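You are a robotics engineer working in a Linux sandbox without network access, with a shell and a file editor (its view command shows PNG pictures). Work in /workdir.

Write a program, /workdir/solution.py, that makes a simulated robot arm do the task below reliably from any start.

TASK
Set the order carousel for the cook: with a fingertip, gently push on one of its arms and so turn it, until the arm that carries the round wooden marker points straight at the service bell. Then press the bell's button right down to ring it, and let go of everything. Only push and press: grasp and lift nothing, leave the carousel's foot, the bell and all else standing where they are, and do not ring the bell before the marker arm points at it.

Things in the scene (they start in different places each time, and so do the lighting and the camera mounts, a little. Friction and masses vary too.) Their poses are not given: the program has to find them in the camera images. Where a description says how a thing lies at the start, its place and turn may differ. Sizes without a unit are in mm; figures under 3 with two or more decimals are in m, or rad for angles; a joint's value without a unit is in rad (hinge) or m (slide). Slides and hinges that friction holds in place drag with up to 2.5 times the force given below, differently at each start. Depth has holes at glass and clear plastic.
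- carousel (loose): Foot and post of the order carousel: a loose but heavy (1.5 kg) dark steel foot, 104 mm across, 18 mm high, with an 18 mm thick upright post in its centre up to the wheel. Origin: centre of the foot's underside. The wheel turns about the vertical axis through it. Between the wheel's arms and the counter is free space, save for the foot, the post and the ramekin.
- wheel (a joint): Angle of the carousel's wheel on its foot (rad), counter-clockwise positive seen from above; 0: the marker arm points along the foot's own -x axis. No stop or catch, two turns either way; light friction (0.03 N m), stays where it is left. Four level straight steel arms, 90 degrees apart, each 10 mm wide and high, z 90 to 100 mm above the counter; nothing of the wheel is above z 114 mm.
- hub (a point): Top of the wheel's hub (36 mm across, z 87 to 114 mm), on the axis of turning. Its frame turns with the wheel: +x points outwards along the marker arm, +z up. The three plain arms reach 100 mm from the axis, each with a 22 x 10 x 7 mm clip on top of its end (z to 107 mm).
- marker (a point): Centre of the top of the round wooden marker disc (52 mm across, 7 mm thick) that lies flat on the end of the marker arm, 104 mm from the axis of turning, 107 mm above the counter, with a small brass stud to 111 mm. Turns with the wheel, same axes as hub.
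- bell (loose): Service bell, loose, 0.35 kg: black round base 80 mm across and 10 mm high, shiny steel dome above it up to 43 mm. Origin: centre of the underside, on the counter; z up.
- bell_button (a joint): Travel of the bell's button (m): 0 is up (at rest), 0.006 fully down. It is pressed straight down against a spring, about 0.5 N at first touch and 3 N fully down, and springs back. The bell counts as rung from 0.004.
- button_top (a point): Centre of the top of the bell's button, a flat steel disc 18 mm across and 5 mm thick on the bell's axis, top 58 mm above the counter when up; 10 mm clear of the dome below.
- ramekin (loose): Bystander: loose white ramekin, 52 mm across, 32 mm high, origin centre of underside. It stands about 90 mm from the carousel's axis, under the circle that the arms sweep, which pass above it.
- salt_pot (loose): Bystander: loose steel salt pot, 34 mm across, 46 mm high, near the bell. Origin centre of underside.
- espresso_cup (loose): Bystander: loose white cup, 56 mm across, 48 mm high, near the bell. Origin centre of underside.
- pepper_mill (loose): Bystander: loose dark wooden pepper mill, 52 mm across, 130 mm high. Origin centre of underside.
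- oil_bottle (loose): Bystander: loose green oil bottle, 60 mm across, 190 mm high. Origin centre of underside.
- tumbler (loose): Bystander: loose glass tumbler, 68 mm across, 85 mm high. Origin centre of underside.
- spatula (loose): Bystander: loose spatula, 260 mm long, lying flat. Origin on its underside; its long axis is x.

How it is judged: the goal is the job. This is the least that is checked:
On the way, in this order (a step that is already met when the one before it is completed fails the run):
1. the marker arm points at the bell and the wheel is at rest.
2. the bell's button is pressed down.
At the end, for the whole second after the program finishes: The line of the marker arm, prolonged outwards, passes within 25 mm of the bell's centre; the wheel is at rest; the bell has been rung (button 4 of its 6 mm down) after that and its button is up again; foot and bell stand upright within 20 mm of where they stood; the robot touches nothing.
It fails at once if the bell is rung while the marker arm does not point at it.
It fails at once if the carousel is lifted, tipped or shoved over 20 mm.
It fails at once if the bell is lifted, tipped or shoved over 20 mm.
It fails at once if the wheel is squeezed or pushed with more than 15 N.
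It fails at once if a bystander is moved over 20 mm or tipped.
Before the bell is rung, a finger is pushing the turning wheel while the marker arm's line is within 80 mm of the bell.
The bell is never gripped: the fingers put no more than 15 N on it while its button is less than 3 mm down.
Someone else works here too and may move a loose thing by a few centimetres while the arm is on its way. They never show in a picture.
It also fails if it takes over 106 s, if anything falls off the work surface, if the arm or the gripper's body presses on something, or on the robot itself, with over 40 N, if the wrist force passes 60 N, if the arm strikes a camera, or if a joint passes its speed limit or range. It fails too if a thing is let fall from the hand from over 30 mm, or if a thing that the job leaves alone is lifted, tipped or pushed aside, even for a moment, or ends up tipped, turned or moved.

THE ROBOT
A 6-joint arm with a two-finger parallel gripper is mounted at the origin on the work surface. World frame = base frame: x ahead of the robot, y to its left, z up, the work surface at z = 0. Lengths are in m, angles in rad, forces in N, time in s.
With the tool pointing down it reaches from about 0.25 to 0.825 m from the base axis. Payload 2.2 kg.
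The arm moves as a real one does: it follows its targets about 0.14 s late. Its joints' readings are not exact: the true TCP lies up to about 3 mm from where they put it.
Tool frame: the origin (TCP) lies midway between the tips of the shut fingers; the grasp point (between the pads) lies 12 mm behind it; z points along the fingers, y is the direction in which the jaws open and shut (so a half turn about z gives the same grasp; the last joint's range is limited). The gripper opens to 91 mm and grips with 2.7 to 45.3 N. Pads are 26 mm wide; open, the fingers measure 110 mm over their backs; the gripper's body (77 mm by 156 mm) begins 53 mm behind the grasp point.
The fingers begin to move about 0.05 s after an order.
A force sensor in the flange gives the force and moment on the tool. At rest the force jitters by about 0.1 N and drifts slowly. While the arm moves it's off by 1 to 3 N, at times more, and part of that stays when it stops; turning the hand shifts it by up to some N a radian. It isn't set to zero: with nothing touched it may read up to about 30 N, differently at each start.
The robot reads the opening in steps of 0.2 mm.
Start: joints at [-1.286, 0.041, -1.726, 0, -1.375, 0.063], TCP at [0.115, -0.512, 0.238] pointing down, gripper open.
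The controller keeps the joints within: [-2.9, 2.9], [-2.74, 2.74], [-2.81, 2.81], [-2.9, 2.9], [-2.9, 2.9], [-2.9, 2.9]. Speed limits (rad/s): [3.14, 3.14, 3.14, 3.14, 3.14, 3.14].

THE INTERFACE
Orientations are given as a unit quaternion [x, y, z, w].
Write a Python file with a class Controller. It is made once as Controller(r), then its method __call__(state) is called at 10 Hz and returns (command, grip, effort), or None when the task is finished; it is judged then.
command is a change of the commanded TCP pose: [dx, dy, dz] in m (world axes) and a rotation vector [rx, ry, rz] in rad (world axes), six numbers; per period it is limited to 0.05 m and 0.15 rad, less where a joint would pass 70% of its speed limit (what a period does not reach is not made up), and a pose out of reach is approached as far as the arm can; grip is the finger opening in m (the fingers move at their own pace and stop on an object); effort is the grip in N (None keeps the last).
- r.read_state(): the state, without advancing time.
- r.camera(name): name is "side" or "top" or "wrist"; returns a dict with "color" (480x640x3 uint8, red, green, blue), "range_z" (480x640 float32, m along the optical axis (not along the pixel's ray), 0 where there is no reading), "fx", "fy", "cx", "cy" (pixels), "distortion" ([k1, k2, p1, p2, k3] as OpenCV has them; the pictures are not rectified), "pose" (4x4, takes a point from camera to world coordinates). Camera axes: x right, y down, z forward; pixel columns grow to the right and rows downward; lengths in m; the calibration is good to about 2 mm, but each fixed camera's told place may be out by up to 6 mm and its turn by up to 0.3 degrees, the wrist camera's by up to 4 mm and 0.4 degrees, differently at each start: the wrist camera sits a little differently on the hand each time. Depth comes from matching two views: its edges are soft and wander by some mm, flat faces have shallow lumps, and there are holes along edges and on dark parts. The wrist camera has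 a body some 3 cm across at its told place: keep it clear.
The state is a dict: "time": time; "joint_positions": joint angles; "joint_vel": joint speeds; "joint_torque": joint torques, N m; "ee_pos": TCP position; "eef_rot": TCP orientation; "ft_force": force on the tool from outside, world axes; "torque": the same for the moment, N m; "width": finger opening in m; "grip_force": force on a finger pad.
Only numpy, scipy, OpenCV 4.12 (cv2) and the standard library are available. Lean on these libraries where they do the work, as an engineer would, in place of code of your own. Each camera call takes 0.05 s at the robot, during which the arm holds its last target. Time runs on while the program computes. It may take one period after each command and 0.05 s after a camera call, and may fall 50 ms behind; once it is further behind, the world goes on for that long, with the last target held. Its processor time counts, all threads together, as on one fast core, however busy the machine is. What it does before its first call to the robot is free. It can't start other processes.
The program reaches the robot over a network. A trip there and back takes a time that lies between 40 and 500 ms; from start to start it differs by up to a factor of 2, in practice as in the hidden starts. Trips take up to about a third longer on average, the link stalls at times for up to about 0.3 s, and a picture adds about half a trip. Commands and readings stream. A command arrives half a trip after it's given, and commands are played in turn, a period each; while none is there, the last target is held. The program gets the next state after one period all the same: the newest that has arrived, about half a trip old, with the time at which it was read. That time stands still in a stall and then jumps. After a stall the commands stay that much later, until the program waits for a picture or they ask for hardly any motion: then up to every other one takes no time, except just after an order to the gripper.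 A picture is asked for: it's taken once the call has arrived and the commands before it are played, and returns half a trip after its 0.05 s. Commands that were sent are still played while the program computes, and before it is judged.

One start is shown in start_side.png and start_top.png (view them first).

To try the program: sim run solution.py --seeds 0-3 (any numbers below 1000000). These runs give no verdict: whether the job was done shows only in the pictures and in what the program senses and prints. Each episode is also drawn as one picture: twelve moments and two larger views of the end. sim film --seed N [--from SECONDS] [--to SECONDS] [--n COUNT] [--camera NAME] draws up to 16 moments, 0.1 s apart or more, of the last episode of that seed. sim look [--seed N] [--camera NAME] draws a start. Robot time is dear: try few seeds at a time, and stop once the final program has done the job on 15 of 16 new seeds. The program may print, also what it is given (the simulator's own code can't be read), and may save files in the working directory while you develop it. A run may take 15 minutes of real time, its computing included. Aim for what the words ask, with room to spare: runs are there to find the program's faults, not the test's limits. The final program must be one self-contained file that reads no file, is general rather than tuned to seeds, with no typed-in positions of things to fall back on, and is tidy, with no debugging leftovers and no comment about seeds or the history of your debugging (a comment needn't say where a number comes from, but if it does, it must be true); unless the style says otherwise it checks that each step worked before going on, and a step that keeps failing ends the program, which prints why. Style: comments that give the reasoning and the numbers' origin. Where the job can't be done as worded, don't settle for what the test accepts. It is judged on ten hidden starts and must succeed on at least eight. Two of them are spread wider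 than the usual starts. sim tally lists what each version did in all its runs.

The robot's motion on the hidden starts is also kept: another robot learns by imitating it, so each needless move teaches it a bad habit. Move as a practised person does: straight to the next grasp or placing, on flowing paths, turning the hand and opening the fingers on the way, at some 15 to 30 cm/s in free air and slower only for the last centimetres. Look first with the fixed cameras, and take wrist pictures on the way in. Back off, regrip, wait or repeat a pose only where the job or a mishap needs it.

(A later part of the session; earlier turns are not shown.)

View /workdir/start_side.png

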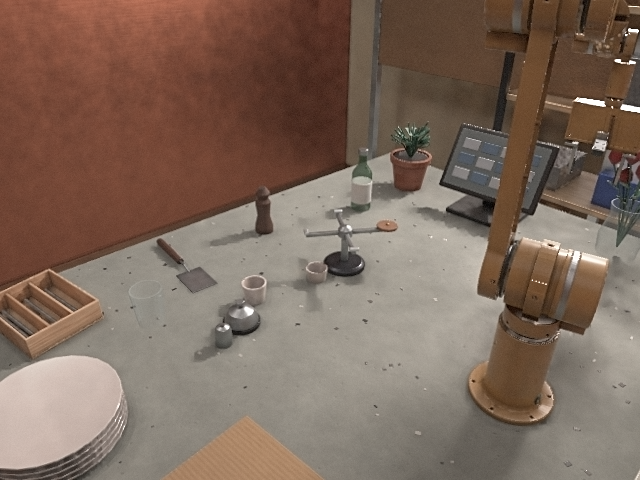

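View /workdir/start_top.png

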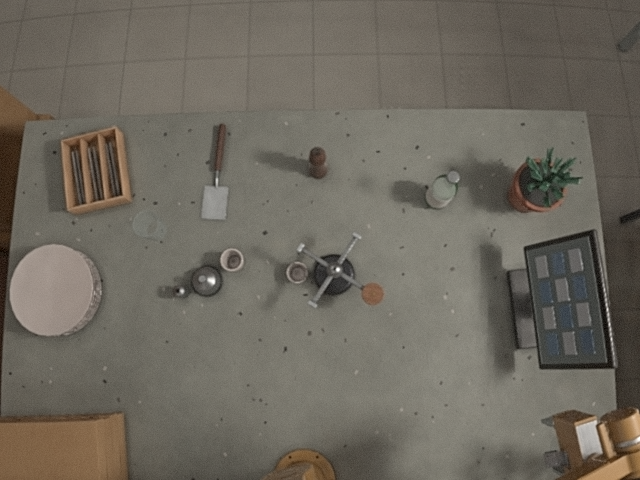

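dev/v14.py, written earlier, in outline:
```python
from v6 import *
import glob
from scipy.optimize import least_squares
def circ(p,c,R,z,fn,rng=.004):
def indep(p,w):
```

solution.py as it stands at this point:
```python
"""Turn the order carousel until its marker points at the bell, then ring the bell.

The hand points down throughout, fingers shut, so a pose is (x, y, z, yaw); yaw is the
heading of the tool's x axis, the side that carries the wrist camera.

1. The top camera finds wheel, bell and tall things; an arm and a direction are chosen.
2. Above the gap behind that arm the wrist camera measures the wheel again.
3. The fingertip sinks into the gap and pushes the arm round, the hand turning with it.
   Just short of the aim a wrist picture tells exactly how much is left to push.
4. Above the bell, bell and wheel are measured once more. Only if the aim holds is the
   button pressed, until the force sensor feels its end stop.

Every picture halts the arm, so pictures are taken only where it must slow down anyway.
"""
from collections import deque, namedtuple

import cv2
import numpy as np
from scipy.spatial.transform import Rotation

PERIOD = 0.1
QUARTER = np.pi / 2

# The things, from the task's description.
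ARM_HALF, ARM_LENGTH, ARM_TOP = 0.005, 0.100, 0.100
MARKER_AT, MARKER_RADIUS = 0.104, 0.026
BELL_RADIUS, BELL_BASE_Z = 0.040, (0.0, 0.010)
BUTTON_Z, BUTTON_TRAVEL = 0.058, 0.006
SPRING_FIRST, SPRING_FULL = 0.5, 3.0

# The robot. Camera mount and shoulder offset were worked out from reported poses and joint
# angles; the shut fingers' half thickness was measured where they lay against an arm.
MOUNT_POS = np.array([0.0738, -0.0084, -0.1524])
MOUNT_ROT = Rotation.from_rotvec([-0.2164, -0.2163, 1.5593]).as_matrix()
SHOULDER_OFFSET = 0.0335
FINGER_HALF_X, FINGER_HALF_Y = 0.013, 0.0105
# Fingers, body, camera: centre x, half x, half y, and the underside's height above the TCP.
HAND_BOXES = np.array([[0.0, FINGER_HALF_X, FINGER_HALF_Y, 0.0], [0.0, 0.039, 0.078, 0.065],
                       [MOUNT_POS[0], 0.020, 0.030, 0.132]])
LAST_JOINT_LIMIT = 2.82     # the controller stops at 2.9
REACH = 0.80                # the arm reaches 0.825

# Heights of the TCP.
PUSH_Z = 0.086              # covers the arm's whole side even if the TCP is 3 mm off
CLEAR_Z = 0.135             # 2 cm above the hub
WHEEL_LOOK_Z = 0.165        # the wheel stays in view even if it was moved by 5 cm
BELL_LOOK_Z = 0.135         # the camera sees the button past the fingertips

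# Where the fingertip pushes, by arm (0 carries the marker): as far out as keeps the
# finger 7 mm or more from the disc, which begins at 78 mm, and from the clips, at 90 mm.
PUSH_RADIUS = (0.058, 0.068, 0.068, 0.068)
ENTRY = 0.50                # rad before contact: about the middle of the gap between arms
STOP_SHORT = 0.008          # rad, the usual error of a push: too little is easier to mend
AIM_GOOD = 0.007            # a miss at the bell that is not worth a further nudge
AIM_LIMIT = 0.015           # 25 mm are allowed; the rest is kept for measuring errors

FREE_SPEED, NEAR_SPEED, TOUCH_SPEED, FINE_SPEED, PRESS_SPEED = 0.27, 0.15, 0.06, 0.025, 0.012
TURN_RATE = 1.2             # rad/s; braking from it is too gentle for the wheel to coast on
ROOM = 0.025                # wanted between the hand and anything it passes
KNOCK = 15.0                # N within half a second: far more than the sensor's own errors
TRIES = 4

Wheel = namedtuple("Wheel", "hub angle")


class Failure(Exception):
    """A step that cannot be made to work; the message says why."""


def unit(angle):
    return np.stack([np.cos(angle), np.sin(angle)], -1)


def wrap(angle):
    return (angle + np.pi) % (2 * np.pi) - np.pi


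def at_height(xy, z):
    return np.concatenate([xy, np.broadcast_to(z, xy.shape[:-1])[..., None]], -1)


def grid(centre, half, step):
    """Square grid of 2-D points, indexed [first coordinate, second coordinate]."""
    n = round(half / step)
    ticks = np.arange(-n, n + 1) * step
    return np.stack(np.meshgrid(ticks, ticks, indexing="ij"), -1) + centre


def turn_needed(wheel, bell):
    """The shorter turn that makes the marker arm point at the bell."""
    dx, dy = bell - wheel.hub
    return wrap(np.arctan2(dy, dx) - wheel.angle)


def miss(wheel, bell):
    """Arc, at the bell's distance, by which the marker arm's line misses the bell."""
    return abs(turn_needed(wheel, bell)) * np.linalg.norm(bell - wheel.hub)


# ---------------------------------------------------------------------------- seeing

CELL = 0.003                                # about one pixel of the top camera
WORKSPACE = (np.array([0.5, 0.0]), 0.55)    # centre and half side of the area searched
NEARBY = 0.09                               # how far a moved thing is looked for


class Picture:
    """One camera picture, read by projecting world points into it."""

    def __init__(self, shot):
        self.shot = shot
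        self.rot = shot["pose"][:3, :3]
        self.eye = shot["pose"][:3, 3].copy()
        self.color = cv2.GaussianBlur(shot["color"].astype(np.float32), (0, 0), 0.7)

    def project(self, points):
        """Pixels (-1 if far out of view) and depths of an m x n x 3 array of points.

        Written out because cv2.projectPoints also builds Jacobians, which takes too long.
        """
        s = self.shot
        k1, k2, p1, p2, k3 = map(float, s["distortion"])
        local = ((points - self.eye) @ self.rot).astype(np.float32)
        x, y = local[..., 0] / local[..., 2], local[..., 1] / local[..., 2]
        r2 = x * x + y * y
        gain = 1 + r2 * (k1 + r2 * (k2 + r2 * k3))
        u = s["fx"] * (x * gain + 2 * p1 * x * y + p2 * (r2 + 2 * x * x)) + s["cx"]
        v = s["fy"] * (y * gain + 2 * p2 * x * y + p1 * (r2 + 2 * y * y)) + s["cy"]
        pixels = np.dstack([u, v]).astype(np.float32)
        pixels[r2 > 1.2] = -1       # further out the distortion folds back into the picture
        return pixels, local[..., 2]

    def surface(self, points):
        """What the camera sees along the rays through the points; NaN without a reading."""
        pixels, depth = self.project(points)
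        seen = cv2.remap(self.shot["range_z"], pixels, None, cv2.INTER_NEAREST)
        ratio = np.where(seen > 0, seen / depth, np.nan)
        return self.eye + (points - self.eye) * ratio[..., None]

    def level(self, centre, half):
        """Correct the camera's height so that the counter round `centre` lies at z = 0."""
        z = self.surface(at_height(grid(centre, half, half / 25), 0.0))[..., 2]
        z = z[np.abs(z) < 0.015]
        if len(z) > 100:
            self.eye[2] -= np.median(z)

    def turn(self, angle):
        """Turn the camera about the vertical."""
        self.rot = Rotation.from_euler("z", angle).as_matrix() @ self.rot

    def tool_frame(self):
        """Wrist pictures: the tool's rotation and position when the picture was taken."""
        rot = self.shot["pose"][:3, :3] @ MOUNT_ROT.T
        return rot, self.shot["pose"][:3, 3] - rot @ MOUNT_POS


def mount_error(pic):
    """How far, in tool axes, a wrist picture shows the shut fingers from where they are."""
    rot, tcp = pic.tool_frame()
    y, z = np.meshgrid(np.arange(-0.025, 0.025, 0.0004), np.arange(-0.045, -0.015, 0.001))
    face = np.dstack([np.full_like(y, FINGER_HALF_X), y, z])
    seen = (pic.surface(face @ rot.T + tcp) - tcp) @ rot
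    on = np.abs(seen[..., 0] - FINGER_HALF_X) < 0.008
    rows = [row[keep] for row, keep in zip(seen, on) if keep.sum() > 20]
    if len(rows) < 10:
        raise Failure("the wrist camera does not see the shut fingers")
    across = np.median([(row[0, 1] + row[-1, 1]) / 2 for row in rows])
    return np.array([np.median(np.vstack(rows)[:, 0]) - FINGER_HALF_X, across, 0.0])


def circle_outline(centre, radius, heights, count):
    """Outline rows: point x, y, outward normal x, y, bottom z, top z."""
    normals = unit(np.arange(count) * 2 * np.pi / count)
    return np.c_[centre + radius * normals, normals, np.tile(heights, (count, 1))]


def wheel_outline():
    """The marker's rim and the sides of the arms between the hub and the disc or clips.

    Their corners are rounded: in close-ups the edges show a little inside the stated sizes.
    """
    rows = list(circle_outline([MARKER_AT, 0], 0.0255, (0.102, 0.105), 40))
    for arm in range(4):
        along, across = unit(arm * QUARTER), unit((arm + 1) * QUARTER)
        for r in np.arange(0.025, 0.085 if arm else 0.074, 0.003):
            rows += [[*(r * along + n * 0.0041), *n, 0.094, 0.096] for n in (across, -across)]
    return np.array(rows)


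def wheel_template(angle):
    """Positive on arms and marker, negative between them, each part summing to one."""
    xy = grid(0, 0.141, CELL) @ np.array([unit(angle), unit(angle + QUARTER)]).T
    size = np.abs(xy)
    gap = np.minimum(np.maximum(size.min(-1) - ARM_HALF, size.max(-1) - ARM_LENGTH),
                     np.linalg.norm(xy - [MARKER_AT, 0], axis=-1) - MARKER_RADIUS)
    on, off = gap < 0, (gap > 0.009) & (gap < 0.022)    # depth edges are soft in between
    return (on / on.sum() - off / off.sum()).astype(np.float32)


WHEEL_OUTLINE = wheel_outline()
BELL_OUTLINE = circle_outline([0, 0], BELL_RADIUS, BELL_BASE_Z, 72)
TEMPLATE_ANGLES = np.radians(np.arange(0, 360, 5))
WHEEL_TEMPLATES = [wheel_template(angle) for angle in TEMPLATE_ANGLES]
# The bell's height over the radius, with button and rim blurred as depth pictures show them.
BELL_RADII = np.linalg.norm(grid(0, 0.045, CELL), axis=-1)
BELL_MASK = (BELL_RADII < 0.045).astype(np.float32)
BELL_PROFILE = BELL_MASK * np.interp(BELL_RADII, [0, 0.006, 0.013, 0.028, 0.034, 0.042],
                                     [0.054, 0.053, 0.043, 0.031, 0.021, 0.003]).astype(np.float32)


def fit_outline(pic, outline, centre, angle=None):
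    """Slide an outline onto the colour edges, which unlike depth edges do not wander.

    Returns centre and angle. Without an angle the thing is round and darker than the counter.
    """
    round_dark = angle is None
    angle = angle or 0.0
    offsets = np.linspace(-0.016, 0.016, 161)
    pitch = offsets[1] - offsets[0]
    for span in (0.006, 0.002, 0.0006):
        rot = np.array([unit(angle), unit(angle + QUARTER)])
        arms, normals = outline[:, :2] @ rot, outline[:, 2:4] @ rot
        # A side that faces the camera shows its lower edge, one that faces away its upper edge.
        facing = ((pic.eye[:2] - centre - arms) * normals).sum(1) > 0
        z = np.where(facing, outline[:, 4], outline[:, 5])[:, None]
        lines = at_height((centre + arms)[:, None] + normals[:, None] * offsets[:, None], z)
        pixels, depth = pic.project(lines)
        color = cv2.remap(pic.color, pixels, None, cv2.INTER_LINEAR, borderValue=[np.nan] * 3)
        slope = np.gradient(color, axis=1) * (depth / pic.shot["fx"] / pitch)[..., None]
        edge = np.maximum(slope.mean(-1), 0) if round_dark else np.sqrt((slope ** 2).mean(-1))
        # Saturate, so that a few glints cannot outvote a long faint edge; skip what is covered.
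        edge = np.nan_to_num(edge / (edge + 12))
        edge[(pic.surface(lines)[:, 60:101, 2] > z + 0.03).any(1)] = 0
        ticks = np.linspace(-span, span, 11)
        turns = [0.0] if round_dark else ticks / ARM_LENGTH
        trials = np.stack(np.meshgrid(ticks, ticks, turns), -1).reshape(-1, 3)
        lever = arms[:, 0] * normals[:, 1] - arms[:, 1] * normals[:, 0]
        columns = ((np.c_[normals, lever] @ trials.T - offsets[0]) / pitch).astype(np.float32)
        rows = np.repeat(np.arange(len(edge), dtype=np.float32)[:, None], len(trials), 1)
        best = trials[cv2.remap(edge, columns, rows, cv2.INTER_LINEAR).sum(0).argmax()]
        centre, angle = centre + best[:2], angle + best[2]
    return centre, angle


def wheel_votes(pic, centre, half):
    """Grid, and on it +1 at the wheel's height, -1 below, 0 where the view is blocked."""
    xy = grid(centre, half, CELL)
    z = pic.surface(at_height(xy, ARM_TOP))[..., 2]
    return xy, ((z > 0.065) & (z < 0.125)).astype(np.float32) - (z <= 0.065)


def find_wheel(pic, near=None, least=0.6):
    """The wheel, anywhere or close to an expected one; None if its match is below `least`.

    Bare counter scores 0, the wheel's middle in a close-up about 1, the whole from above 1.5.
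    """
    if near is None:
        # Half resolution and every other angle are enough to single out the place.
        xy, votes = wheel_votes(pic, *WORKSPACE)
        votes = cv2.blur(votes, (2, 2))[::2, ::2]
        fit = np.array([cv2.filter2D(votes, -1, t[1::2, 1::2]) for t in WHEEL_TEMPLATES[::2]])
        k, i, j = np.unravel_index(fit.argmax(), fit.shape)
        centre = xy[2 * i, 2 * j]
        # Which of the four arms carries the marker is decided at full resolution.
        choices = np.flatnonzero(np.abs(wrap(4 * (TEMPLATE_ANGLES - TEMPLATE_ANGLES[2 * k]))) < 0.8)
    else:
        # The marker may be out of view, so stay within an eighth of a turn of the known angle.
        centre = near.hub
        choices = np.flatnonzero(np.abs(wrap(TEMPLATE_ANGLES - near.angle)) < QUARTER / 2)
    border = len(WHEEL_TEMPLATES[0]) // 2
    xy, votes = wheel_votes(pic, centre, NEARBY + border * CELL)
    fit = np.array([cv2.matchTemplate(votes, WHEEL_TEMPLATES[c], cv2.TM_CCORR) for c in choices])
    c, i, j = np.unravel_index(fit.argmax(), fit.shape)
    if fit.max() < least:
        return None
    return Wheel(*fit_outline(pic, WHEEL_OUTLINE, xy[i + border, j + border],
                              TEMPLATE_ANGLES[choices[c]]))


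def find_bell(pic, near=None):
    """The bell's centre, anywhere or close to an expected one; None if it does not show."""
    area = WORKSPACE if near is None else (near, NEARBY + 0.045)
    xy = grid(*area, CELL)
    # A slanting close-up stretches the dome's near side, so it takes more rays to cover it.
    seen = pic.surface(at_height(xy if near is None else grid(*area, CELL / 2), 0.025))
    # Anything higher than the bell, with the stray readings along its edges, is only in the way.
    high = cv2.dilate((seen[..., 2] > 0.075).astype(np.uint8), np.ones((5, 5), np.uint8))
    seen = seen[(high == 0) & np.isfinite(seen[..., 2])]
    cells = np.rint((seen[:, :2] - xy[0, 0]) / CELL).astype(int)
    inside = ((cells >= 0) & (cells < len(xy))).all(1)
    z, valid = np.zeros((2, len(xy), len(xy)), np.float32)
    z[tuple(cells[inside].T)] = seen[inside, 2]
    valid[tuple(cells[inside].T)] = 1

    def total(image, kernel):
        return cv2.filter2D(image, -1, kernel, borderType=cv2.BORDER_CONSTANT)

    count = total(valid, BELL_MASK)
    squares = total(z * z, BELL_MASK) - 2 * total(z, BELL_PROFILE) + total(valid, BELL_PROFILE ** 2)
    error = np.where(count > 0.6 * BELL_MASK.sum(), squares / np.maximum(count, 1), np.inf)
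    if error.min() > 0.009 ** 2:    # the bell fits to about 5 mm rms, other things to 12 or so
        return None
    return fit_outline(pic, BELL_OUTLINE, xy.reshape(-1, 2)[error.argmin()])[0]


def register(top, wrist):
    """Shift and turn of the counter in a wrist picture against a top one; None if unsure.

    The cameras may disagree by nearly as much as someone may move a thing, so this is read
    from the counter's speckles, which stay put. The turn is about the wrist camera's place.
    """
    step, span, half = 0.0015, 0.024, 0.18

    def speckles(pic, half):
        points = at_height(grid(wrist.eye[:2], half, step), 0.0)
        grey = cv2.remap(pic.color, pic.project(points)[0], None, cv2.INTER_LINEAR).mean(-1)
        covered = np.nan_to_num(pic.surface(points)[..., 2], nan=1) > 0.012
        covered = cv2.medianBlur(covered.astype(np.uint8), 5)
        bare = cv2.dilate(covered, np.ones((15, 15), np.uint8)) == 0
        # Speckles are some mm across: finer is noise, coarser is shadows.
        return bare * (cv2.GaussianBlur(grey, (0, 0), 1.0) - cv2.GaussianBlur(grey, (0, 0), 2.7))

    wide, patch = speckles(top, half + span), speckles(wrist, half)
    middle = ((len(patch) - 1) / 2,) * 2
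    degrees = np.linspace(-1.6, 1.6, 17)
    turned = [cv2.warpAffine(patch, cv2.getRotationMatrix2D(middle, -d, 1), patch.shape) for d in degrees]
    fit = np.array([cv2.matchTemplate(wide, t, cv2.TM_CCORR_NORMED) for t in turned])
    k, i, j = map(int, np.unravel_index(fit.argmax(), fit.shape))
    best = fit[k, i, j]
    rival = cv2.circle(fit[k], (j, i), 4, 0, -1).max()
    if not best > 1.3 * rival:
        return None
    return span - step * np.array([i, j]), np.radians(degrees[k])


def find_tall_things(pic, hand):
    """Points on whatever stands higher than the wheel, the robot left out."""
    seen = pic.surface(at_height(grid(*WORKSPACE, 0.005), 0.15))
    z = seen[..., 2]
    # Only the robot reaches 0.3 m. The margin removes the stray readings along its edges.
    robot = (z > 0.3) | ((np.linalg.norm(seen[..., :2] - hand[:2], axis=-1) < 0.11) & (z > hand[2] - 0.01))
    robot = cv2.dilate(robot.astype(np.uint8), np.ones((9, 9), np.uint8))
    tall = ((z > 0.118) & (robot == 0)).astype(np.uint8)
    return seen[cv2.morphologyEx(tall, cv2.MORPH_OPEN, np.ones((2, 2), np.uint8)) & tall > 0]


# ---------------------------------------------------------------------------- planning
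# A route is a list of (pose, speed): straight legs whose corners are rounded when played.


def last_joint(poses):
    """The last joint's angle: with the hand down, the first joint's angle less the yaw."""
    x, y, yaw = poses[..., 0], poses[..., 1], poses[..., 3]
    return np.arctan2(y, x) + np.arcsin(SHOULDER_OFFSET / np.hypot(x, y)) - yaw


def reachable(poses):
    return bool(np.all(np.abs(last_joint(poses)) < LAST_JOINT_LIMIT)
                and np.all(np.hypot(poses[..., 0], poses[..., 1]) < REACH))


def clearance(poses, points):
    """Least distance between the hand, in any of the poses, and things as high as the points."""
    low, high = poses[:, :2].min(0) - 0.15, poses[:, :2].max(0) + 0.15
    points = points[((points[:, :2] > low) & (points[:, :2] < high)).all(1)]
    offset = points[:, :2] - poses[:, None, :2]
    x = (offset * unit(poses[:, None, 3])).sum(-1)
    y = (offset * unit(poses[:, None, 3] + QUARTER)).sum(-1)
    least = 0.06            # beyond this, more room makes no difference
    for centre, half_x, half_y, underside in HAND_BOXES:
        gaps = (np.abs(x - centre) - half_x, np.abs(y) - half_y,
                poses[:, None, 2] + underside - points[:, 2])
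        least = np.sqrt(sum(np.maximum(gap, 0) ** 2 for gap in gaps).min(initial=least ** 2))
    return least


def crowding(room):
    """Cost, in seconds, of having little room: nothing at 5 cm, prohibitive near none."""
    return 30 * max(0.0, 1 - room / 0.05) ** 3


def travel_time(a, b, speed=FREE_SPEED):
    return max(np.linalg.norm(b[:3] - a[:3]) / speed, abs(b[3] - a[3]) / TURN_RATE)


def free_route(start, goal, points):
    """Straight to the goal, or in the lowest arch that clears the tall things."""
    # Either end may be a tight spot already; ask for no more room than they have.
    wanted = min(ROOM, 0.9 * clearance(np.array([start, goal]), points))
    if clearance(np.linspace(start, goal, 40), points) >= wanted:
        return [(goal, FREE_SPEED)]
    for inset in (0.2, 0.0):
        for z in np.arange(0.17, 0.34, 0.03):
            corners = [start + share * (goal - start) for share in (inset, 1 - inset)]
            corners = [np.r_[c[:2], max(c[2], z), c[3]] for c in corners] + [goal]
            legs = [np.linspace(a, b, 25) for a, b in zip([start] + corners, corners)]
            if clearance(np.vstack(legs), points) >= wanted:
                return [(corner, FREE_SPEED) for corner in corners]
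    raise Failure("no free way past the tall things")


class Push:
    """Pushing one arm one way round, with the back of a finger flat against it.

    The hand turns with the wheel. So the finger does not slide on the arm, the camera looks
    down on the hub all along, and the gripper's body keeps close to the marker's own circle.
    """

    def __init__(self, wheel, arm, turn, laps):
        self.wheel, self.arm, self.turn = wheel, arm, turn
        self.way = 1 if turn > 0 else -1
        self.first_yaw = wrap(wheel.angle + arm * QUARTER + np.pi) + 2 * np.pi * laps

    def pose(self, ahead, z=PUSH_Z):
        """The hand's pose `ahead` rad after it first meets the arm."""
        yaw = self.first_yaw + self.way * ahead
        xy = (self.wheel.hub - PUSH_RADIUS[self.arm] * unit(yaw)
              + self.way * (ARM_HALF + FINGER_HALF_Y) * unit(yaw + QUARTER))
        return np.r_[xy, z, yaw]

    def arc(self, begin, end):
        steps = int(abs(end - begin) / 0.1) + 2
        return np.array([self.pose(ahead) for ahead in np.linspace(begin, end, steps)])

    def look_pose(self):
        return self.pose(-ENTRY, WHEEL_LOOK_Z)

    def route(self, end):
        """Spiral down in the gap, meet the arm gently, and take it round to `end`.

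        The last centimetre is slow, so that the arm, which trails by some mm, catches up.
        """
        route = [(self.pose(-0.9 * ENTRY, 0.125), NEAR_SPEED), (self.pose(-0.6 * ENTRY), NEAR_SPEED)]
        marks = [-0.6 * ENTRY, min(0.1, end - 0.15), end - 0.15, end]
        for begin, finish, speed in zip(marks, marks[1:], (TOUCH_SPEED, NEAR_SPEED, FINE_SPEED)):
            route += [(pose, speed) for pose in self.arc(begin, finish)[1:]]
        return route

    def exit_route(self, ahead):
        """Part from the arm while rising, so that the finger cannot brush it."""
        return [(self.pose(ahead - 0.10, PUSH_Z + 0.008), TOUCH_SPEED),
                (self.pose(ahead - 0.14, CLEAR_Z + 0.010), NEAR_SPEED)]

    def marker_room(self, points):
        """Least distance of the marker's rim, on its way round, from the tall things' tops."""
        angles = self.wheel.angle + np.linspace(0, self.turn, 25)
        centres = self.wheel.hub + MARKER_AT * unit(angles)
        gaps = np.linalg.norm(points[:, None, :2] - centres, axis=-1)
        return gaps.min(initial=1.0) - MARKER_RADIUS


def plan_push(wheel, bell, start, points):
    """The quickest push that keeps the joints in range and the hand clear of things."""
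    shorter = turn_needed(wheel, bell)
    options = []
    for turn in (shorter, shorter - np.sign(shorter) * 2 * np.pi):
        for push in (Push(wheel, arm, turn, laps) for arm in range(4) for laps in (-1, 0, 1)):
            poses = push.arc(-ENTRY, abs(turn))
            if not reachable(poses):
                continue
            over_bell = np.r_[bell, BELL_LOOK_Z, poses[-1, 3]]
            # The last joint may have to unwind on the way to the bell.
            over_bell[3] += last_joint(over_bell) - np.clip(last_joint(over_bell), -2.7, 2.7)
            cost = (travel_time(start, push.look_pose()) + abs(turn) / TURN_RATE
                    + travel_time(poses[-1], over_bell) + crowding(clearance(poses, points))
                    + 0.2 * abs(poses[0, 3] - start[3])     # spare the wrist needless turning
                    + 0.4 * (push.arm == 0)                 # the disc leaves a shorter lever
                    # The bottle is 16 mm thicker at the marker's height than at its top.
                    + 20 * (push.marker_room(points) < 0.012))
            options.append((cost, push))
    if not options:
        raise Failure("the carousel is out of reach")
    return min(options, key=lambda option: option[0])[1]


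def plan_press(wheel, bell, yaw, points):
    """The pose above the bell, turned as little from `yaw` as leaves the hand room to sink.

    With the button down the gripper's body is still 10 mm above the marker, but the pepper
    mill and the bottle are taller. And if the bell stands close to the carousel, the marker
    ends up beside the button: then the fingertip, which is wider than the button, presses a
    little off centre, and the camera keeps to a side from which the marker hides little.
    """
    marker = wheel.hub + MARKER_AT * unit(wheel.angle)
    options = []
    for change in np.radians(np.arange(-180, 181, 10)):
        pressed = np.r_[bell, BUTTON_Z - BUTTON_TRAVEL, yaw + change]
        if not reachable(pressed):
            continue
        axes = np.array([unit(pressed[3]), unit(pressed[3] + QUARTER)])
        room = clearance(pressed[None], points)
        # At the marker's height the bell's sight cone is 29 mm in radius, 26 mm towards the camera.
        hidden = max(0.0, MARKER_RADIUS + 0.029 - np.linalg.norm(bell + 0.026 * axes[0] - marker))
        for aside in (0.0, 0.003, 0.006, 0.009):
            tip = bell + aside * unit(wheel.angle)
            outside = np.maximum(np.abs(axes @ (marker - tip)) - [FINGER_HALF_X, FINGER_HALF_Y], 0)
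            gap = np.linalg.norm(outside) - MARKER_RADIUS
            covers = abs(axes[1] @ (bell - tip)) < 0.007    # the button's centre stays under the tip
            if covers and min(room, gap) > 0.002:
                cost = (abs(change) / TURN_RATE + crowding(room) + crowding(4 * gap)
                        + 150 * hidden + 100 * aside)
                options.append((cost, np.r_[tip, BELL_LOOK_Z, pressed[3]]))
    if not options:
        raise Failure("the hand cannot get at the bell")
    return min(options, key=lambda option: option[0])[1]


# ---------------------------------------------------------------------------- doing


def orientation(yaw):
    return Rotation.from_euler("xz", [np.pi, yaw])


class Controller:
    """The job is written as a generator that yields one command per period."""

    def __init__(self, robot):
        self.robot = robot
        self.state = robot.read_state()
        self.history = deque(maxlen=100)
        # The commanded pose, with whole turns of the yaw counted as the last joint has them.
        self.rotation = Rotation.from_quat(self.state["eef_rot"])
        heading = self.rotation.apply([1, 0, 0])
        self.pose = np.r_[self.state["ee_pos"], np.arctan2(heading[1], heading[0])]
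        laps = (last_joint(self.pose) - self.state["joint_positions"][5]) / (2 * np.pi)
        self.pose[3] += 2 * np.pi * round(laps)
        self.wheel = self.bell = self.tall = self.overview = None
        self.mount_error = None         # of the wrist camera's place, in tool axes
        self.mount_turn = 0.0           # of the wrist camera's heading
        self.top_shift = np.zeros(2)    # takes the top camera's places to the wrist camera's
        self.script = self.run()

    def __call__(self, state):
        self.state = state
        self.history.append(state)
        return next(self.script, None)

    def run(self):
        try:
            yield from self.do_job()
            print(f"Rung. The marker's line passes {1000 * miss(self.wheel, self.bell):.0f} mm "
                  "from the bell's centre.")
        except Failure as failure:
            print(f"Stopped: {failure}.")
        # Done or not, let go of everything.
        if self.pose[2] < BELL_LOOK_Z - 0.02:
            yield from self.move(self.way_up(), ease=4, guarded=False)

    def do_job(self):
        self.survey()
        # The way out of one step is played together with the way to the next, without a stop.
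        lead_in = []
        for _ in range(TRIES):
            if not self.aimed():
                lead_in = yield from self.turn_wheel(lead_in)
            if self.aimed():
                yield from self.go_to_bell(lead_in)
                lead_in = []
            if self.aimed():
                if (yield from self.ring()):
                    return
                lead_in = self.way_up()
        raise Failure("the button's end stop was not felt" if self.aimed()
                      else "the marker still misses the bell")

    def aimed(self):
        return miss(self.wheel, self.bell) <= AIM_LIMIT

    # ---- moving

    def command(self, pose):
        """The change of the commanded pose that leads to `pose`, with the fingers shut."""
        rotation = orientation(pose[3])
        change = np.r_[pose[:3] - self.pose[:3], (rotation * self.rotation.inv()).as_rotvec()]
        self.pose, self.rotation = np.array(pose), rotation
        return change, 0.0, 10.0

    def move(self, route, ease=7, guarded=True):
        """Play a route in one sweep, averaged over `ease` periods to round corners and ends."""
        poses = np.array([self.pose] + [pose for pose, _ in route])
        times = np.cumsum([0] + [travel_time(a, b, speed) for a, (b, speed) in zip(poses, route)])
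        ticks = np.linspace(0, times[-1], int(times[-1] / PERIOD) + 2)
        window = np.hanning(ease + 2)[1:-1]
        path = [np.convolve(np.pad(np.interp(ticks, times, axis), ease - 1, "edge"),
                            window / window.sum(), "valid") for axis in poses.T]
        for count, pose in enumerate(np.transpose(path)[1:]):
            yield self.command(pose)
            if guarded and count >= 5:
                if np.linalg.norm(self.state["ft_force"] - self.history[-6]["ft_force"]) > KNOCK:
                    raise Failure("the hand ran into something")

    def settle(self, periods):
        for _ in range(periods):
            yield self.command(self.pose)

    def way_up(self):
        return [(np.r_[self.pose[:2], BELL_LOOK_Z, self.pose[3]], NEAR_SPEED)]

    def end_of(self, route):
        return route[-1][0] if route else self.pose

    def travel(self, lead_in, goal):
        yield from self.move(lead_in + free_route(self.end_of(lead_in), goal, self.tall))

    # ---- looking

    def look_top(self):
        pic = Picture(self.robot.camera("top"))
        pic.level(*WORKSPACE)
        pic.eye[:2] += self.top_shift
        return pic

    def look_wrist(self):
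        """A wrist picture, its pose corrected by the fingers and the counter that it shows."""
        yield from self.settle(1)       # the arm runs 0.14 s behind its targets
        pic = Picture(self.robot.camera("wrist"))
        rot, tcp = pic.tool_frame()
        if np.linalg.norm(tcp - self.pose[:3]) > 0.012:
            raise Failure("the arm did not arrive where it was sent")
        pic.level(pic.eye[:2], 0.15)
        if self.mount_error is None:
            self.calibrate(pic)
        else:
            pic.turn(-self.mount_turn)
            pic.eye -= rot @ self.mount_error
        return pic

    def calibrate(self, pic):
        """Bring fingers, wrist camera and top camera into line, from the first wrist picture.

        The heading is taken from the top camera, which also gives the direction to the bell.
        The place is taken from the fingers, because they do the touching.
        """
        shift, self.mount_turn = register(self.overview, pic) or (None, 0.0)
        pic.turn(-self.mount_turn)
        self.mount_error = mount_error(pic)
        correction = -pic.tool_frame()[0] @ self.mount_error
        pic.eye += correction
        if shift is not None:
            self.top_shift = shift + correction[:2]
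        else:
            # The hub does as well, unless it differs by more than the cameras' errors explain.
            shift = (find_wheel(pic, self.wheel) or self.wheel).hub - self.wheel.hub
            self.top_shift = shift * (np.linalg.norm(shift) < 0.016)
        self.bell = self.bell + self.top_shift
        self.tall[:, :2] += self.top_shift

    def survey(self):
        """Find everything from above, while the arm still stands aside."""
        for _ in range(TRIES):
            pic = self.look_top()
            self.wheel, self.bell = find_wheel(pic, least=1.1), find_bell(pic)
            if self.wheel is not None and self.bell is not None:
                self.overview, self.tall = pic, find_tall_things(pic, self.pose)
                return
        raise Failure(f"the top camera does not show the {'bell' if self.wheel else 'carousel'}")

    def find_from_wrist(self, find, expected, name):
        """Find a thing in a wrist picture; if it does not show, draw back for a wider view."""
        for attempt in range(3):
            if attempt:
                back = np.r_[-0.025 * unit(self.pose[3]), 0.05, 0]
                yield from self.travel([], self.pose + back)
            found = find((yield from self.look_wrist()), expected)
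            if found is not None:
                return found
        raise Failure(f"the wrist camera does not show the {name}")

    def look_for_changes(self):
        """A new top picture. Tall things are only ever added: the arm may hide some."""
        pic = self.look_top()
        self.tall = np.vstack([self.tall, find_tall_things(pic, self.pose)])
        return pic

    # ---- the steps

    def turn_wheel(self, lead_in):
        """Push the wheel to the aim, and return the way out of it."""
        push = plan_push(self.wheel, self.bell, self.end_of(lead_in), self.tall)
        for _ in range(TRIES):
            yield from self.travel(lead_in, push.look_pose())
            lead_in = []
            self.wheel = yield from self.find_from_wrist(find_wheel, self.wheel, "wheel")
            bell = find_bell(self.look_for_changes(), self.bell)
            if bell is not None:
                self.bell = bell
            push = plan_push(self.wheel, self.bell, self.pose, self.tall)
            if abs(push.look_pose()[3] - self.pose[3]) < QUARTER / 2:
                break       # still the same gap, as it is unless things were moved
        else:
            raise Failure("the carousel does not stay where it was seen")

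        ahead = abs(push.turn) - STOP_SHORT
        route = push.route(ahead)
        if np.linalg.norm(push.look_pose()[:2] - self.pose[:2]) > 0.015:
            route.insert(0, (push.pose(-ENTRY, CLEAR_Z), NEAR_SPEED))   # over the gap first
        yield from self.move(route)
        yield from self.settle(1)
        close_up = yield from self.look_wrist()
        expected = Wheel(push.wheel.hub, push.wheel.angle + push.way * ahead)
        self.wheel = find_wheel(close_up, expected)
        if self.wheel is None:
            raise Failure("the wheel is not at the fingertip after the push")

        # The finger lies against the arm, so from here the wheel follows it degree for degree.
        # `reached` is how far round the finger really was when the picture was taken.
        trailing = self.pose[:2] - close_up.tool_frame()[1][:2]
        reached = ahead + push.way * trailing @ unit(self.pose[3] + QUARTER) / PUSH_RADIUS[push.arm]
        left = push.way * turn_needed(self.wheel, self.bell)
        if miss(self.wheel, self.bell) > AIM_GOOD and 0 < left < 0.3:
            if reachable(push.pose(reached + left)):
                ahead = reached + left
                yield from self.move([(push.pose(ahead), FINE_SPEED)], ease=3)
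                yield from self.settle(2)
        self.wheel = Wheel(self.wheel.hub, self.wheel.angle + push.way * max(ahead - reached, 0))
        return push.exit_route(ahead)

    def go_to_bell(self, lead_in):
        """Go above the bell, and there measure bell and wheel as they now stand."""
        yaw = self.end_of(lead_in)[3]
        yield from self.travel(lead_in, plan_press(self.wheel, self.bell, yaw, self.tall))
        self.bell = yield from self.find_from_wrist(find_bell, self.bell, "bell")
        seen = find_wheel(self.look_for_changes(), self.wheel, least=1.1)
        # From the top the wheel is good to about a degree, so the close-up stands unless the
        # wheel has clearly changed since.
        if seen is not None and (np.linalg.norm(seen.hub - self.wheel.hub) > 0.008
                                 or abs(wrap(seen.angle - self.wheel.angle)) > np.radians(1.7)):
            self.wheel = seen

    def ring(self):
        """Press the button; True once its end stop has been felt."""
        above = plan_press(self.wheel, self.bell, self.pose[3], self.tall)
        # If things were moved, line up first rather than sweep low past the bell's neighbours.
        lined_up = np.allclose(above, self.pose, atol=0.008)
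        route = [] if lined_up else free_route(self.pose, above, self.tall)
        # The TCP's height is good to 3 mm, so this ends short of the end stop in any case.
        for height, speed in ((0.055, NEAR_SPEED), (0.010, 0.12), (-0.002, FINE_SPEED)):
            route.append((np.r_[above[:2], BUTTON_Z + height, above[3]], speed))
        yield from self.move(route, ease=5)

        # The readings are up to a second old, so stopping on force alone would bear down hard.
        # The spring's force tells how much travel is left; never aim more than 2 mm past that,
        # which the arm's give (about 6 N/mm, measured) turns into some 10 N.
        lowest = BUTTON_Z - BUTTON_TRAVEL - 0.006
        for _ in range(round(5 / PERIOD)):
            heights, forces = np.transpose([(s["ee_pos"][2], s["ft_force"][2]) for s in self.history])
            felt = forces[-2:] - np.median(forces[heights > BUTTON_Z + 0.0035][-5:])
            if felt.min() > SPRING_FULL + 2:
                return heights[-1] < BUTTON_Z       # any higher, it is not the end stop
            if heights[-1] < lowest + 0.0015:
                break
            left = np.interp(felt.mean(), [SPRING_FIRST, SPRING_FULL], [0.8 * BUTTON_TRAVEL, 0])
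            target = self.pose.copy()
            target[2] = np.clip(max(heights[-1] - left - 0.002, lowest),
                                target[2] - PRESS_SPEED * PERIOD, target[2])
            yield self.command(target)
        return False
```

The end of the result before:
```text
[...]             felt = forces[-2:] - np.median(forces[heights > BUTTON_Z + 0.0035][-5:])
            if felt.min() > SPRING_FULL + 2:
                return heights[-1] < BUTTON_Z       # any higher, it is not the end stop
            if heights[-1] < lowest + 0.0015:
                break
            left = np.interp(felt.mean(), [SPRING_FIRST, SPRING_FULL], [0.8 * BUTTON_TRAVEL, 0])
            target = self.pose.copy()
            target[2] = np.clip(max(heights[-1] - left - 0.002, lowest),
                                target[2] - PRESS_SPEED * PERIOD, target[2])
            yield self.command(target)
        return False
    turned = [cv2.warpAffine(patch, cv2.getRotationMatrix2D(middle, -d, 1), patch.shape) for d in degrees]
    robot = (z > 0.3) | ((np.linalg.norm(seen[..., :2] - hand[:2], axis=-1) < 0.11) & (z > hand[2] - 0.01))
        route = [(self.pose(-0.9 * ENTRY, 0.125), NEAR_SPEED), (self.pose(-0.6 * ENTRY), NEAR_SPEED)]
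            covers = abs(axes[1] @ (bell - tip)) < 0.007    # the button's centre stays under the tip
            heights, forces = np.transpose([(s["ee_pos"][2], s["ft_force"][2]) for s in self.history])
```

```bash
cd /workdir/dev; cat > v18.py <<'E'
from v14 import *
for f in sorted(glob.glob('runs/*.pkl')):
    log,pics=pickle.load(open(f,'rb'))
    if len(pics)!=6 or '/r_54' in f: continue
    T=Picture(pics[0][3]); T.level(*WORKSPACE); w=find_wheel(T); b=find_bell(T); W=Picture(pics[1][3]); W.level(W.eye[:2],.15); s,a=register(T,W); W.turn(-a); e=mount_error(W); w1=find_wheel(W,w)
    P=Picture(pics[3][3]); P.level(P.eye[:2],.15); P.turn(-a); rot,tcp=P.tool_frame(); P.eye-=rot@e; d=turn_needed(w,b); aim=w.angle+d; w2=find_wheel(P,Wheel(w.hub,aim))
    way=np.sign(pics[3][2][3]-pics[1][2][3]); ang=lambda p:np.arctan2(*(p[:2]-w2.hub)[::-1]); t2=pics[3][1]
    R=np.linalg.norm(tcp[:2]-w2.hub); off=-way*R*np.sin(wrap(4*(ang(tcp)-w2.angle))/4)
    adv=max(way*wrap(ang(st['ee_pos'])-ang(tcp)) for p,st in log if t2<st['time']<pics[4][1] and st['ee_pos'][2]<.1); cmd0=way*wrap(ang(pics[3][2])-ang(tcp))
    E=Picture(pics[-1][3]); E.level(*WORKSPACE); we=find_wheel(E,Wheel(w.hub,aim)); D=lambda x:np.degrees(wrap(x))
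    print(f[7:12],'way %+d dist %.2f P1-top %+.2f offset %.1f | P2-aim %+.2f trailing %.2f advance %.2f pred-aim %+.2f'%(way,np.linalg.norm(b-w.hub),D(w1.angle-w.angle),off*1e3,D(w2.angle-aim),D(cmd0),D(adv),D(w2.angle+way*adv-aim)),we and 'top-aim %+.2f indep-aim %+.2f'%(D(we.angle-aim),D(we.angle-aim)+indep(E,we)[0]))
E
python3 v18.py
```

```text
10173 way +1 dist 0.29 P1-top -0.32 offset 15.0 | P2-aim -2.93 trailing 0.38 advance 2.02 pred-aim -0.91 top-aim -0.54 indep-aim -0.27
10176 way -1 dist 0.39 P1-top +0.60 offset 15.5 | P2-aim +1.78 trailing 0.21 advance 2.55 pred-aim -0.76 top-aim -1.06 indep-aim -0.78
14144 way -1 dist 0.38 P1-top -0.96 offset 16.5 | P2-aim +1.67 trailing 0.25 advance 1.21 pred-aim +0.46 top-aim +1.12 indep-aim +1.74
14147 way -1 dist 0.27 P1-top +0.53 offset 15.4 | P2-aim +2.80 trailing 0.08 advance 3.25 pred-aim -0.45 top-aim -1.35 indep-aim -0.54
Traceback (most recent call last):
  File "/workdir/dev/v18.py", line 9, in <module>
    adv=max(way*wrap(ang(st['ee_pos'])-ang(tcp)) for p,st in log if t2<st['time']<pics[4][1] and st['ee_pos'][2]<.1); cmd0=way*wrap(ang(pics[3][2])-ang(tcp))
ValueError: max() iterable argument is empty
```

```bash
cd /workdir/dev; sed -i "s/if len(pics)!=6 or/if len(pics)!=6 or '14150' in f or/" v18.py; python3 v18.py
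```

```text
10173 way +1 dist 0.29 P1-top -0.32 offset 15.0 | P2-aim -2.93 trailing 0.38 advance 2.02 pred-aim -0.91 top-aim -0.54 indep-aim -0.27
10176 way -1 dist 0.39 P1-top +0.60 offset 15.5 | P2-aim +1.78 trailing 0.21 advance 2.55 pred-aim -0.76 top-aim -1.06 indep-aim -0.78
14144 way -1 dist 0.38 P1-top -0.96 offset 16.5 | P2-aim +1.67 trailing 0.25 advance 1.21 pred-aim +0.46 top-aim +1.12 indep-aim +1.74
14147 way -1 dist 0.27 P1-top +0.53 offset 15.4 | P2-aim +2.80 trailing 0.08 advance 3.25 pred-aim -0.45 top-aim -1.35 indep-aim -0.54
16771 way +1 dist 0.22 P1-top -0.05 offset 16.1 | P2-aim -1.48 trailing -0.15 advance 0.18 pred-aim -1.31 top-aim -2.19 indep-aim -1.42
16772 way +1 dist 0.31 P1-top +0.39 offset 15.3 | P2-aim -2.61 trailing 0.87 advance 2.41 pred-aim -0.20 top-aim +0.01 indep-aim +0.23
24380 way -1 dist 0.15 P1-top -0.16 offset 15.5 | P2-aim +1.84 trailing 0.52 advance 0.34 pred-aim +1.50 top-aim +1.01 indep-aim +0.99
24383 way -1 dist 0.15 P1-top -0.23 offset 15.2 | P2-aim +1.92 trailing 0.58 advance 0.47 pred-aim +1.44 top-aim +1.00 indep-aim -1.40
24385 way -1 dist 0.21 P1-top +0.07 offset 16.2 | P2-aim +1.70 trailing 0.40 advance 2.54 pred-aim -0.83 top-aim -1.01 indep-aim +0.24
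24389 way +1 dist 0.55 P1-top +0.10 offset 15.3 | P2-aim -2.11 trailing 0.20 advance 1.58 pred-aim -0.53 top-aim -0.71 indep-aim -0.25
9177. way +1 dist 0.28 P1-top -0.14 offset 13.9 | P2-aim -1.63 trailing 0.59 advance 0.32 pred-aim -1.31 top-aim -1.17 indep-aim -0.85
9178. way +1 dist 0.42 P1-top -0.39 offset 14.5 | P2-aim -1.59 trailing 0.19 advance 0.22 pred-aim -1.37 top-aim -1.63 indep-aim -1.05
9179. way -1 dist 0.33 P1-top +0.53 offset 15.3 | P2-aim +1.43 trailing 0.36 advance 2.02 pred-aim -0.59 top-aim -1.05 indep-aim -1.00
9180. way +1 dist 0.20 P1-top -0.76 offset 15.1 | P2-aim -0.94 trailing 0.45 advance 0.41 pred-aim -0.53 top-aim -0.23 indep-aim +0.25
```

```bash
cd /workdir; python3 - <<'E'
s=open('solution.py').read()
def rep(a,b,n=1):
    global s
    assert s.count(a)==n,a
    s=s.replace(a,b)
def between(a,b,new):
    global s
    i=s.index(a); j=s.index(b,i) if b else len(s); s=s[:i]+new+s[j:]
between("STOP_SHORT =","AIM_LIMIT","""# Pushes were measured to fall about 1 degree short. Only half of that is added, because too
# little is mended with a nudge, while too much needs a push on another arm.
SHORTFALL = np.radians(0.5)
AIM_GOOD = 0.006            # a miss at the bell that is not worth a nudge
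""")
rep("abs(push.turn) - STOP_SHORT","abs(push.turn) + SHORTFALL")
rep("   Just short of the aim a wrist picture tells exactly how much is left to push.","   At the end of the push a wrist picture tells whether a last nudge is needed.")
between("        self.wheel = find_wheel(close_up, expected)","        return push.exit_route",'''        seen = find_wheel(close_up, expected)
        if seen is None:
            raise Failure("the wheel is not at the fingertip after the push")

        # The finger lies against the arm, so from here the wheel follows it degree for degree,
        # beginning with the little that the hand still had to go when the picture was taken.
        to_go = (close_up.tool_frame()[1][:2] - self.pose[:2]) @ unit(self.pose[3] + QUARTER)
        self.wheel = Wheel(seen.hub, seen.angle + to_go / PUSH_RADIUS[push.arm])
        left = push.way * turn_needed(self.wheel, self.bell)
        # Too far, or much too little: that takes a new push, which the caller will plan.
        if (miss(self.wheel, self.bell) > AIM_GOOD and 0 < left < 0.3
                and reachable(push.pose(ahead + left))):
            ahead += left
            yield from self.move([(push.pose(ahead), FINE_SPEED)], ease=3)
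            yield from self.settle(2)
            self.wheel = Wheel(seen.hub, self.wheel.angle + push.way * left)
''')
rep('''        if self.wheel is None:
            raise Failure("the wheel is not''','''XX''',0) if False else None
rep("stays in view even if it was moved by 5 cm","stays in view even if it was moved by a few cm")
rep('''                    # The bottle is 16 mm thicker at the marker's height than at its top.
                    + 20 * (push.marker_room(points) < 0.012))''','''                    # Only tops are mapped, and the bottle's shoulder juts out beyond its cap.
                    + 20 * (push.marker_room(points) < 0.016))''')
rep("poses = push.arc(-ENTRY, abs(turn))","poses = push.arc(-ENTRY, abs(turn) + SHORTFALL)")
rep('''    turned = [cv2.warpAffine(patch, cv2.getRotationMatrix2D(middle, -d, 1), patch.shape) for d in degrees]
''','''    turned = [cv2.warpAffine(patch, cv2.getRotationMatrix2D(middle, -d, 1), patch.shape)
              for d in degrees]
''')
rep('''    robot = (z > 0.3) | ((np.linalg.norm(seen[..., :2] - hand[:2], axis=-1) < 0.11) & (z > hand[2] - 0.01))
    robot = cv2.dilate(robot.astype(np.uint8), np.ones((9, 9), np.uint8))
''','''    in_hand = (np.linalg.norm(seen[..., :2] - hand[:2], axis=-1) < 0.11) & (z > hand[2] - 0.01)
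    robot = cv2.dilate(((z > 0.3) | in_hand).astype(np.uint8), np.ones((9, 9), np.uint8))
''')
rep("# Only the robot reaches 0.3 m. The margin removes the stray readings along its edges.","# Here only the robot reaches 0.3 m. The margin removes the stray readings along its edges.")
rep('''route = [(self.pose(-0.9 * ENTRY, 0.125), NEAR_SPEED), (self.pose(-0.6 * ENTRY), NEAR_SPEED)]''','''route = [(self.pose(-0.9 * ENTRY, 0.125), NEAR_SPEED),
                 (self.pose(-0.6 * ENTRY), NEAR_SPEED)]''')
rep("< 0.007    # the button's centre stays under the tip","< 0.007    # the button's centre is under the tip")
rep('''            heights, forces = np.transpose([(s["ee_pos"][2], s["ft_force"][2]) for s in self.history])
''','''            heights = np.array([state["ee_pos"][2] for state in self.history])
            forces = np.array([state["ft_force"][2] for state in self.history])
            # The sensor's zero is what it read just before the finger could have touched.
''')
rep('''            if heights[-1] < lowest + 0.0015:
''','''            if heights[-1] < lowest + 0.0015:       # beside the button, and nearly on the dome
''')
rep("other things to 12 or so","other things to 14 or worse")
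rep('''            print(f"Rung. The marker's line passes {1000 * miss(self.wheel, self.bell):.0f} mm "
                  "from the bell's centre.")''','''            print(f"Rung. By estimate the marker's line passes "
                  f"{1000 * miss(self.wheel, self.bell):.0f} mm from the bell's centre.")''')
open('solution.py','w').write(s)
E
awk 'length>100' solution.py; sed -n 305,475p solution.py; sim run solution.py --seeds 1000-1007
```

```text
    return fit_outline(pic, BELL_OUTLINE, xy.reshape(-1, 2)[error.argmin()])[0]


def register(top, wrist):
    """Shift and turn of the counter in a wrist picture against a top one; None if unsure.

    The cameras may disagree by nearly as much as someone may move a thing, so this is read
    from the counter's speckles, which stay put. The turn is about the wrist camera's place.
    """
    step, span, half = 0.0015, 0.024, 0.18

    def speckles(pic, half):
        points = at_height(grid(wrist.eye[:2], half, step), 0.0)
        grey = cv2.remap(pic.color, pic.project(points)[0], None, cv2.INTER_LINEAR).mean(-1)
        covered = np.nan_to_num(pic.surface(points)[..., 2], nan=1) > 0.012
        covered = cv2.medianBlur(covered.astype(np.uint8), 5)
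        bare = cv2.dilate(covered, np.ones((15, 15), np.uint8)) == 0
        # Speckles are some mm across: finer is noise, coarser is shadows.
        return bare * (cv2.GaussianBlur(grey, (0, 0), 1.0) - cv2.GaussianBlur(grey, (0, 0), 2.7))

    wide, patch = speckles(top, half + span), speckles(wrist, half)
    middle = ((len(patch) - 1) / 2,) * 2
    degrees = np.linspace(-1.6, 1.6, 17)
    turned = [cv2.warpAffine(patch, cv2.getRotationMatrix2D(middle, -d, 1), patch.shape)
              for d in degrees]
    fit = np.array([cv2.matchTemplate(wide, t, cv2.TM_CCORR_NORMED) for t in turned])
    k, i, j = map(int, np.unravel_index(fit.argmax(), fit.shape))
    best = fit[k, i, j]
    rival = cv2.circle(fit[k], (j, i), 4, 0, -1).max()
    if not best > 1.3 * rival:
        return None
    return span - step * np.array([i, j]), np.radians(degrees[k])


def find_tall_things(pic, hand):
    """Points on whatever stands higher than the wheel, the robot left out."""
    seen = pic.surface(at_height(grid(*WORKSPACE, 0.005), 0.15))
    z = seen[..., 2]
    # Here only the robot reaches 0.3 m. The margin removes the stray readings along its edges.
    in_hand = (np.linalg.norm(seen[..., :2] - hand[:2], axis=-1) < 0.11) & (z > hand[2] - 0.01)
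    robot = cv2.dilate(((z > 0.3) | in_hand).astype(np.uint8), np.ones((9, 9), np.uint8))
    tall = ((z > 0.118) & (robot == 0)).astype(np.uint8)
    return seen[cv2.morphologyEx(tall, cv2.MORPH_OPEN, np.ones((2, 2), np.uint8)) & tall > 0]


# ---------------------------------------------------------------------------- planning
# A route is a list of (pose, speed): straight legs whose corners are rounded when played.


def last_joint(poses):
    """The last joint's angle: with the hand down, the first joint's angle less the yaw."""
    x, y, yaw = poses[..., 0], poses[..., 1], poses[..., 3]
    return np.arctan2(y, x) + np.arcsin(SHOULDER_OFFSET / np.hypot(x, y)) - yaw


def reachable(poses):
    return bool(np.all(np.abs(last_joint(poses)) < LAST_JOINT_LIMIT)
                and np.all(np.hypot(poses[..., 0], poses[..., 1]) < REACH))


def clearance(poses, points):
    """Least distance between the hand, in any of the poses, and things as high as the points."""
    low, high = poses[:, :2].min(0) - 0.15, poses[:, :2].max(0) + 0.15
    points = points[((points[:, :2] > low) & (points[:, :2] < high)).all(1)]
    offset = points[:, :2] - poses[:, None, :2]
    x = (offset * unit(poses[:, None, 3])).sum(-1)
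    y = (offset * unit(poses[:, None, 3] + QUARTER)).sum(-1)
    least = 0.06            # beyond this, more room makes no difference
    for centre, half_x, half_y, underside in HAND_BOXES:
        gaps = (np.abs(x - centre) - half_x, np.abs(y) - half_y,
                poses[:, None, 2] + underside - points[:, 2])
        least = np.sqrt(sum(np.maximum(gap, 0) ** 2 for gap in gaps).min(initial=least ** 2))
    return least


def crowding(room):
    """Cost, in seconds, of having little room: nothing at 5 cm, prohibitive near none."""
    return 30 * max(0.0, 1 - room / 0.05) ** 3


def travel_time(a, b, speed=FREE_SPEED):
    return max(np.linalg.norm(b[:3] - a[:3]) / speed, abs(b[3] - a[3]) / TURN_RATE)


def free_route(start, goal, points):
    """Straight to the goal, or in the lowest arch that clears the tall things."""
    # Either end may be a tight spot already; ask for no more room than they have.
    wanted = min(ROOM, 0.9 * clearance(np.array([start, goal]), points))
    if clearance(np.linspace(start, goal, 40), points) >= wanted:
        return [(goal, FREE_SPEED)]
    for inset in (0.2, 0.0):
        for z in np.arange(0.17, 0.34, 0.03):
            corners = [start + share * (goal - start) for share in (inset, 1 - inset)]
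            corners = [np.r_[c[:2], max(c[2], z), c[3]] for c in corners] + [goal]
            legs = [np.linspace(a, b, 25) for a, b in zip([start] + corners, corners)]
            if clearance(np.vstack(legs), points) >= wanted:
                return [(corner, FREE_SPEED) for corner in corners]
    raise Failure("no free way past the tall things")


class Push:
    """Pushing one arm one way round, with the back of a finger flat against it.

    The hand turns with the wheel. So the finger does not slide on the arm, the camera looks
    down on the hub all along, and the gripper's body keeps close to the marker's own circle.
    """

    def __init__(self, wheel, arm, turn, laps):
        self.wheel, self.arm, self.turn = wheel, arm, turn
        self.way = 1 if turn > 0 else -1
        self.first_yaw = wrap(wheel.angle + arm * QUARTER + np.pi) + 2 * np.pi * laps

    def pose(self, ahead, z=PUSH_Z):
        """The hand's pose `ahead` rad after it first meets the arm."""
        yaw = self.first_yaw + self.way * ahead
        xy = (self.wheel.hub - PUSH_RADIUS[self.arm] * unit(yaw)
              + self.way * (ARM_HALF + FINGER_HALF_Y) * unit(yaw + QUARTER))
        return np.r_[xy, z, yaw]

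    def arc(self, begin, end):
        steps = int(abs(end - begin) / 0.1) + 2
        return np.array([self.pose(ahead) for ahead in np.linspace(begin, end, steps)])

    def look_pose(self):
        return self.pose(-ENTRY, WHEEL_LOOK_Z)

    def route(self, end):
        """Spiral down in the gap, meet the arm gently, and take it round to `end`.

        The last centimetre is slow, so that the arm, which trails by some mm, catches up.
        """
        route = [(self.pose(-0.9 * ENTRY, 0.125), NEAR_SPEED),
                 (self.pose(-0.6 * ENTRY), NEAR_SPEED)]
        marks = [-0.6 * ENTRY, min(0.1, end - 0.15), end - 0.15, end]
        for begin, finish, speed in zip(marks, marks[1:], (TOUCH_SPEED, NEAR_SPEED, FINE_SPEED)):
            route += [(pose, speed) for pose in self.arc(begin, finish)[1:]]
        return route

    def exit_route(self, ahead):
        """Part from the arm while rising, so that the finger cannot brush it."""
        return [(self.pose(ahead - 0.10, PUSH_Z + 0.008), TOUCH_SPEED),
                (self.pose(ahead - 0.14, CLEAR_Z + 0.010), NEAR_SPEED)]

    def marker_room(self, points):
        """Least distance of the marker's rim, on its way round, from the tall things' tops."""
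        angles = self.wheel.angle + np.linspace(0, self.turn, 25)
        centres = self.wheel.hub + MARKER_AT * unit(angles)
        gaps = np.linalg.norm(points[:, None, :2] - centres, axis=-1)
        return gaps.min(initial=1.0) - MARKER_RADIUS


def plan_push(wheel, bell, start, points):
    """The quickest push that keeps the joints in range and the hand clear of things."""
    shorter = turn_needed(wheel, bell)
    options = []
    for turn in (shorter, shorter - np.sign(shorter) * 2 * np.pi):
        for push in (Push(wheel, arm, turn, laps) for arm in range(4) for laps in (-1, 0, 1)):
            poses = push.arc(-ENTRY, abs(turn) + SHORTFALL)
            if not reachable(poses):
                continue
            over_bell = np.r_[bell, BELL_LOOK_Z, poses[-1, 3]]
            # The last joint may have to unwind on the way to the bell.
            over_bell[3] += last_joint(over_bell) - np.clip(last_joint(over_bell), -2.7, 2.7)
            cost = (travel_time(start, push.look_pose()) + abs(turn) / TURN_RATE
                    + travel_time(poses[-1], over_bell) + crowding(clearance(poses, points))
                    + 0.2 * abs(poses[0, 3] - start[3])     # spare the wrist needless turning
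                    + 0.4 * (push.arm == 0)                 # the disc leaves a shorter lever
                    # Only tops are mapped, and the bottle's shoulder juts out beyond its cap.
                    + 20 * (push.marker_room(points) < 0.016))
            options.append((cost, push))
    if not options:
seed 1000: ran (20.62 s, 0.07 s of it while the program computed)
  peaks (forces smoothed over 0.04 s; joint_speed as a share of its limit): {'wrist_N': 8.19, 'joint_speed': 0.43}
  printed:
    Rung. By estimate the marker's line passes 3 mm from the bell's centre.
seed 1001: ran (21.45 s, 0.24 s of it while the program computed)
  peaks (forces smoothed over 0.04 s; joint_speed as a share of its limit): {'wrist_N': 11.21, 'joint_speed': 0.45}
  printed:
    Rung. By estimate the marker's line passes 3 mm from the bell's centre.
seed 1002: ran (17.92 s)
  peaks (forces smoothed over 0.04 s; joint_speed as a share of its limit): {'wrist_N': 15.43, 'joint_speed': 0.4}
  printed:
    Rung. By estimate the marker's line passes 1 mm from the bell's centre.
seed 1003: ran (17.67 s, 0.11 s of it while the program computed)
  peaks (forces smoothed over 0.04 s; joint_speed as a share of its limit): {'wrist_N': 6.85, 'joint_speed': 0.4}
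  printed:
    Rung. By estimate the marker's line passes 5 mm from the bell's centre.
seed 1004: ran (19.52 s, 0.07 s of it while the program computed)
  peaks (forces smoothed over 0.04 s; joint_speed as a share of its limit): {'wrist_N': 13.93, 'joint_speed': 0.42}
  printed:
    Rung. By estimate the marker's line passes 5 mm from the bell's centre.
seed 1005: ran (18.5 s, 0.07 s of it while the program computed)
  peaks (forces smoothed over 0.04 s; joint_speed as a share of its limit): {'wrist_N': 10.81, 'joint_speed': 0.4}
  printed:
    Rung. By estimate the marker's line passes 1 mm from the bell's centre.
seed 1006: ran (18.59 s, 0.08 s of it while the program computed)
  peaks (forces smoothed over 0.04 s; joint_speed as a share of its limit): {'wrist_N': 17.3, 'joint_speed': 0.38}
  printed:
    Rung. By estimate the marker's line passes 2 mm from the bell's centre.
seed 1007: ran (19.38 s, 0.07 s of it while the program computed)
  peaks (forces smoothed over 0.04 s; joint_speed as a share of its limit): {'wrist_N': 10.46, 'joint_speed': 0.43}
  printed:
    Rung. By estimate the marker's line passes 8 mm from the bell's centre.
seed 1000 drawn, picture: /workdir/pics/film_42_1000.png
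seed 1001 drawn, picture: /workdir/pics/film_42_1001.png
seed 1002 drawn, picture: /workdir/pics/film_42_1002.png
seed 1003 drawn, picture: /workdir/pics/film_42_1003.png
seed 1004 drawn, picture: /workdir/pics/film_42_1004.png
seed 1005 drawn, picture: /workdir/pics/film_42_1005.png
seed 1006 drawn, picture: /workdir/pics/film_42_1006.png
seed 1007 drawn, picture: /workdir/pics/film_42_1007.png
8 run
```

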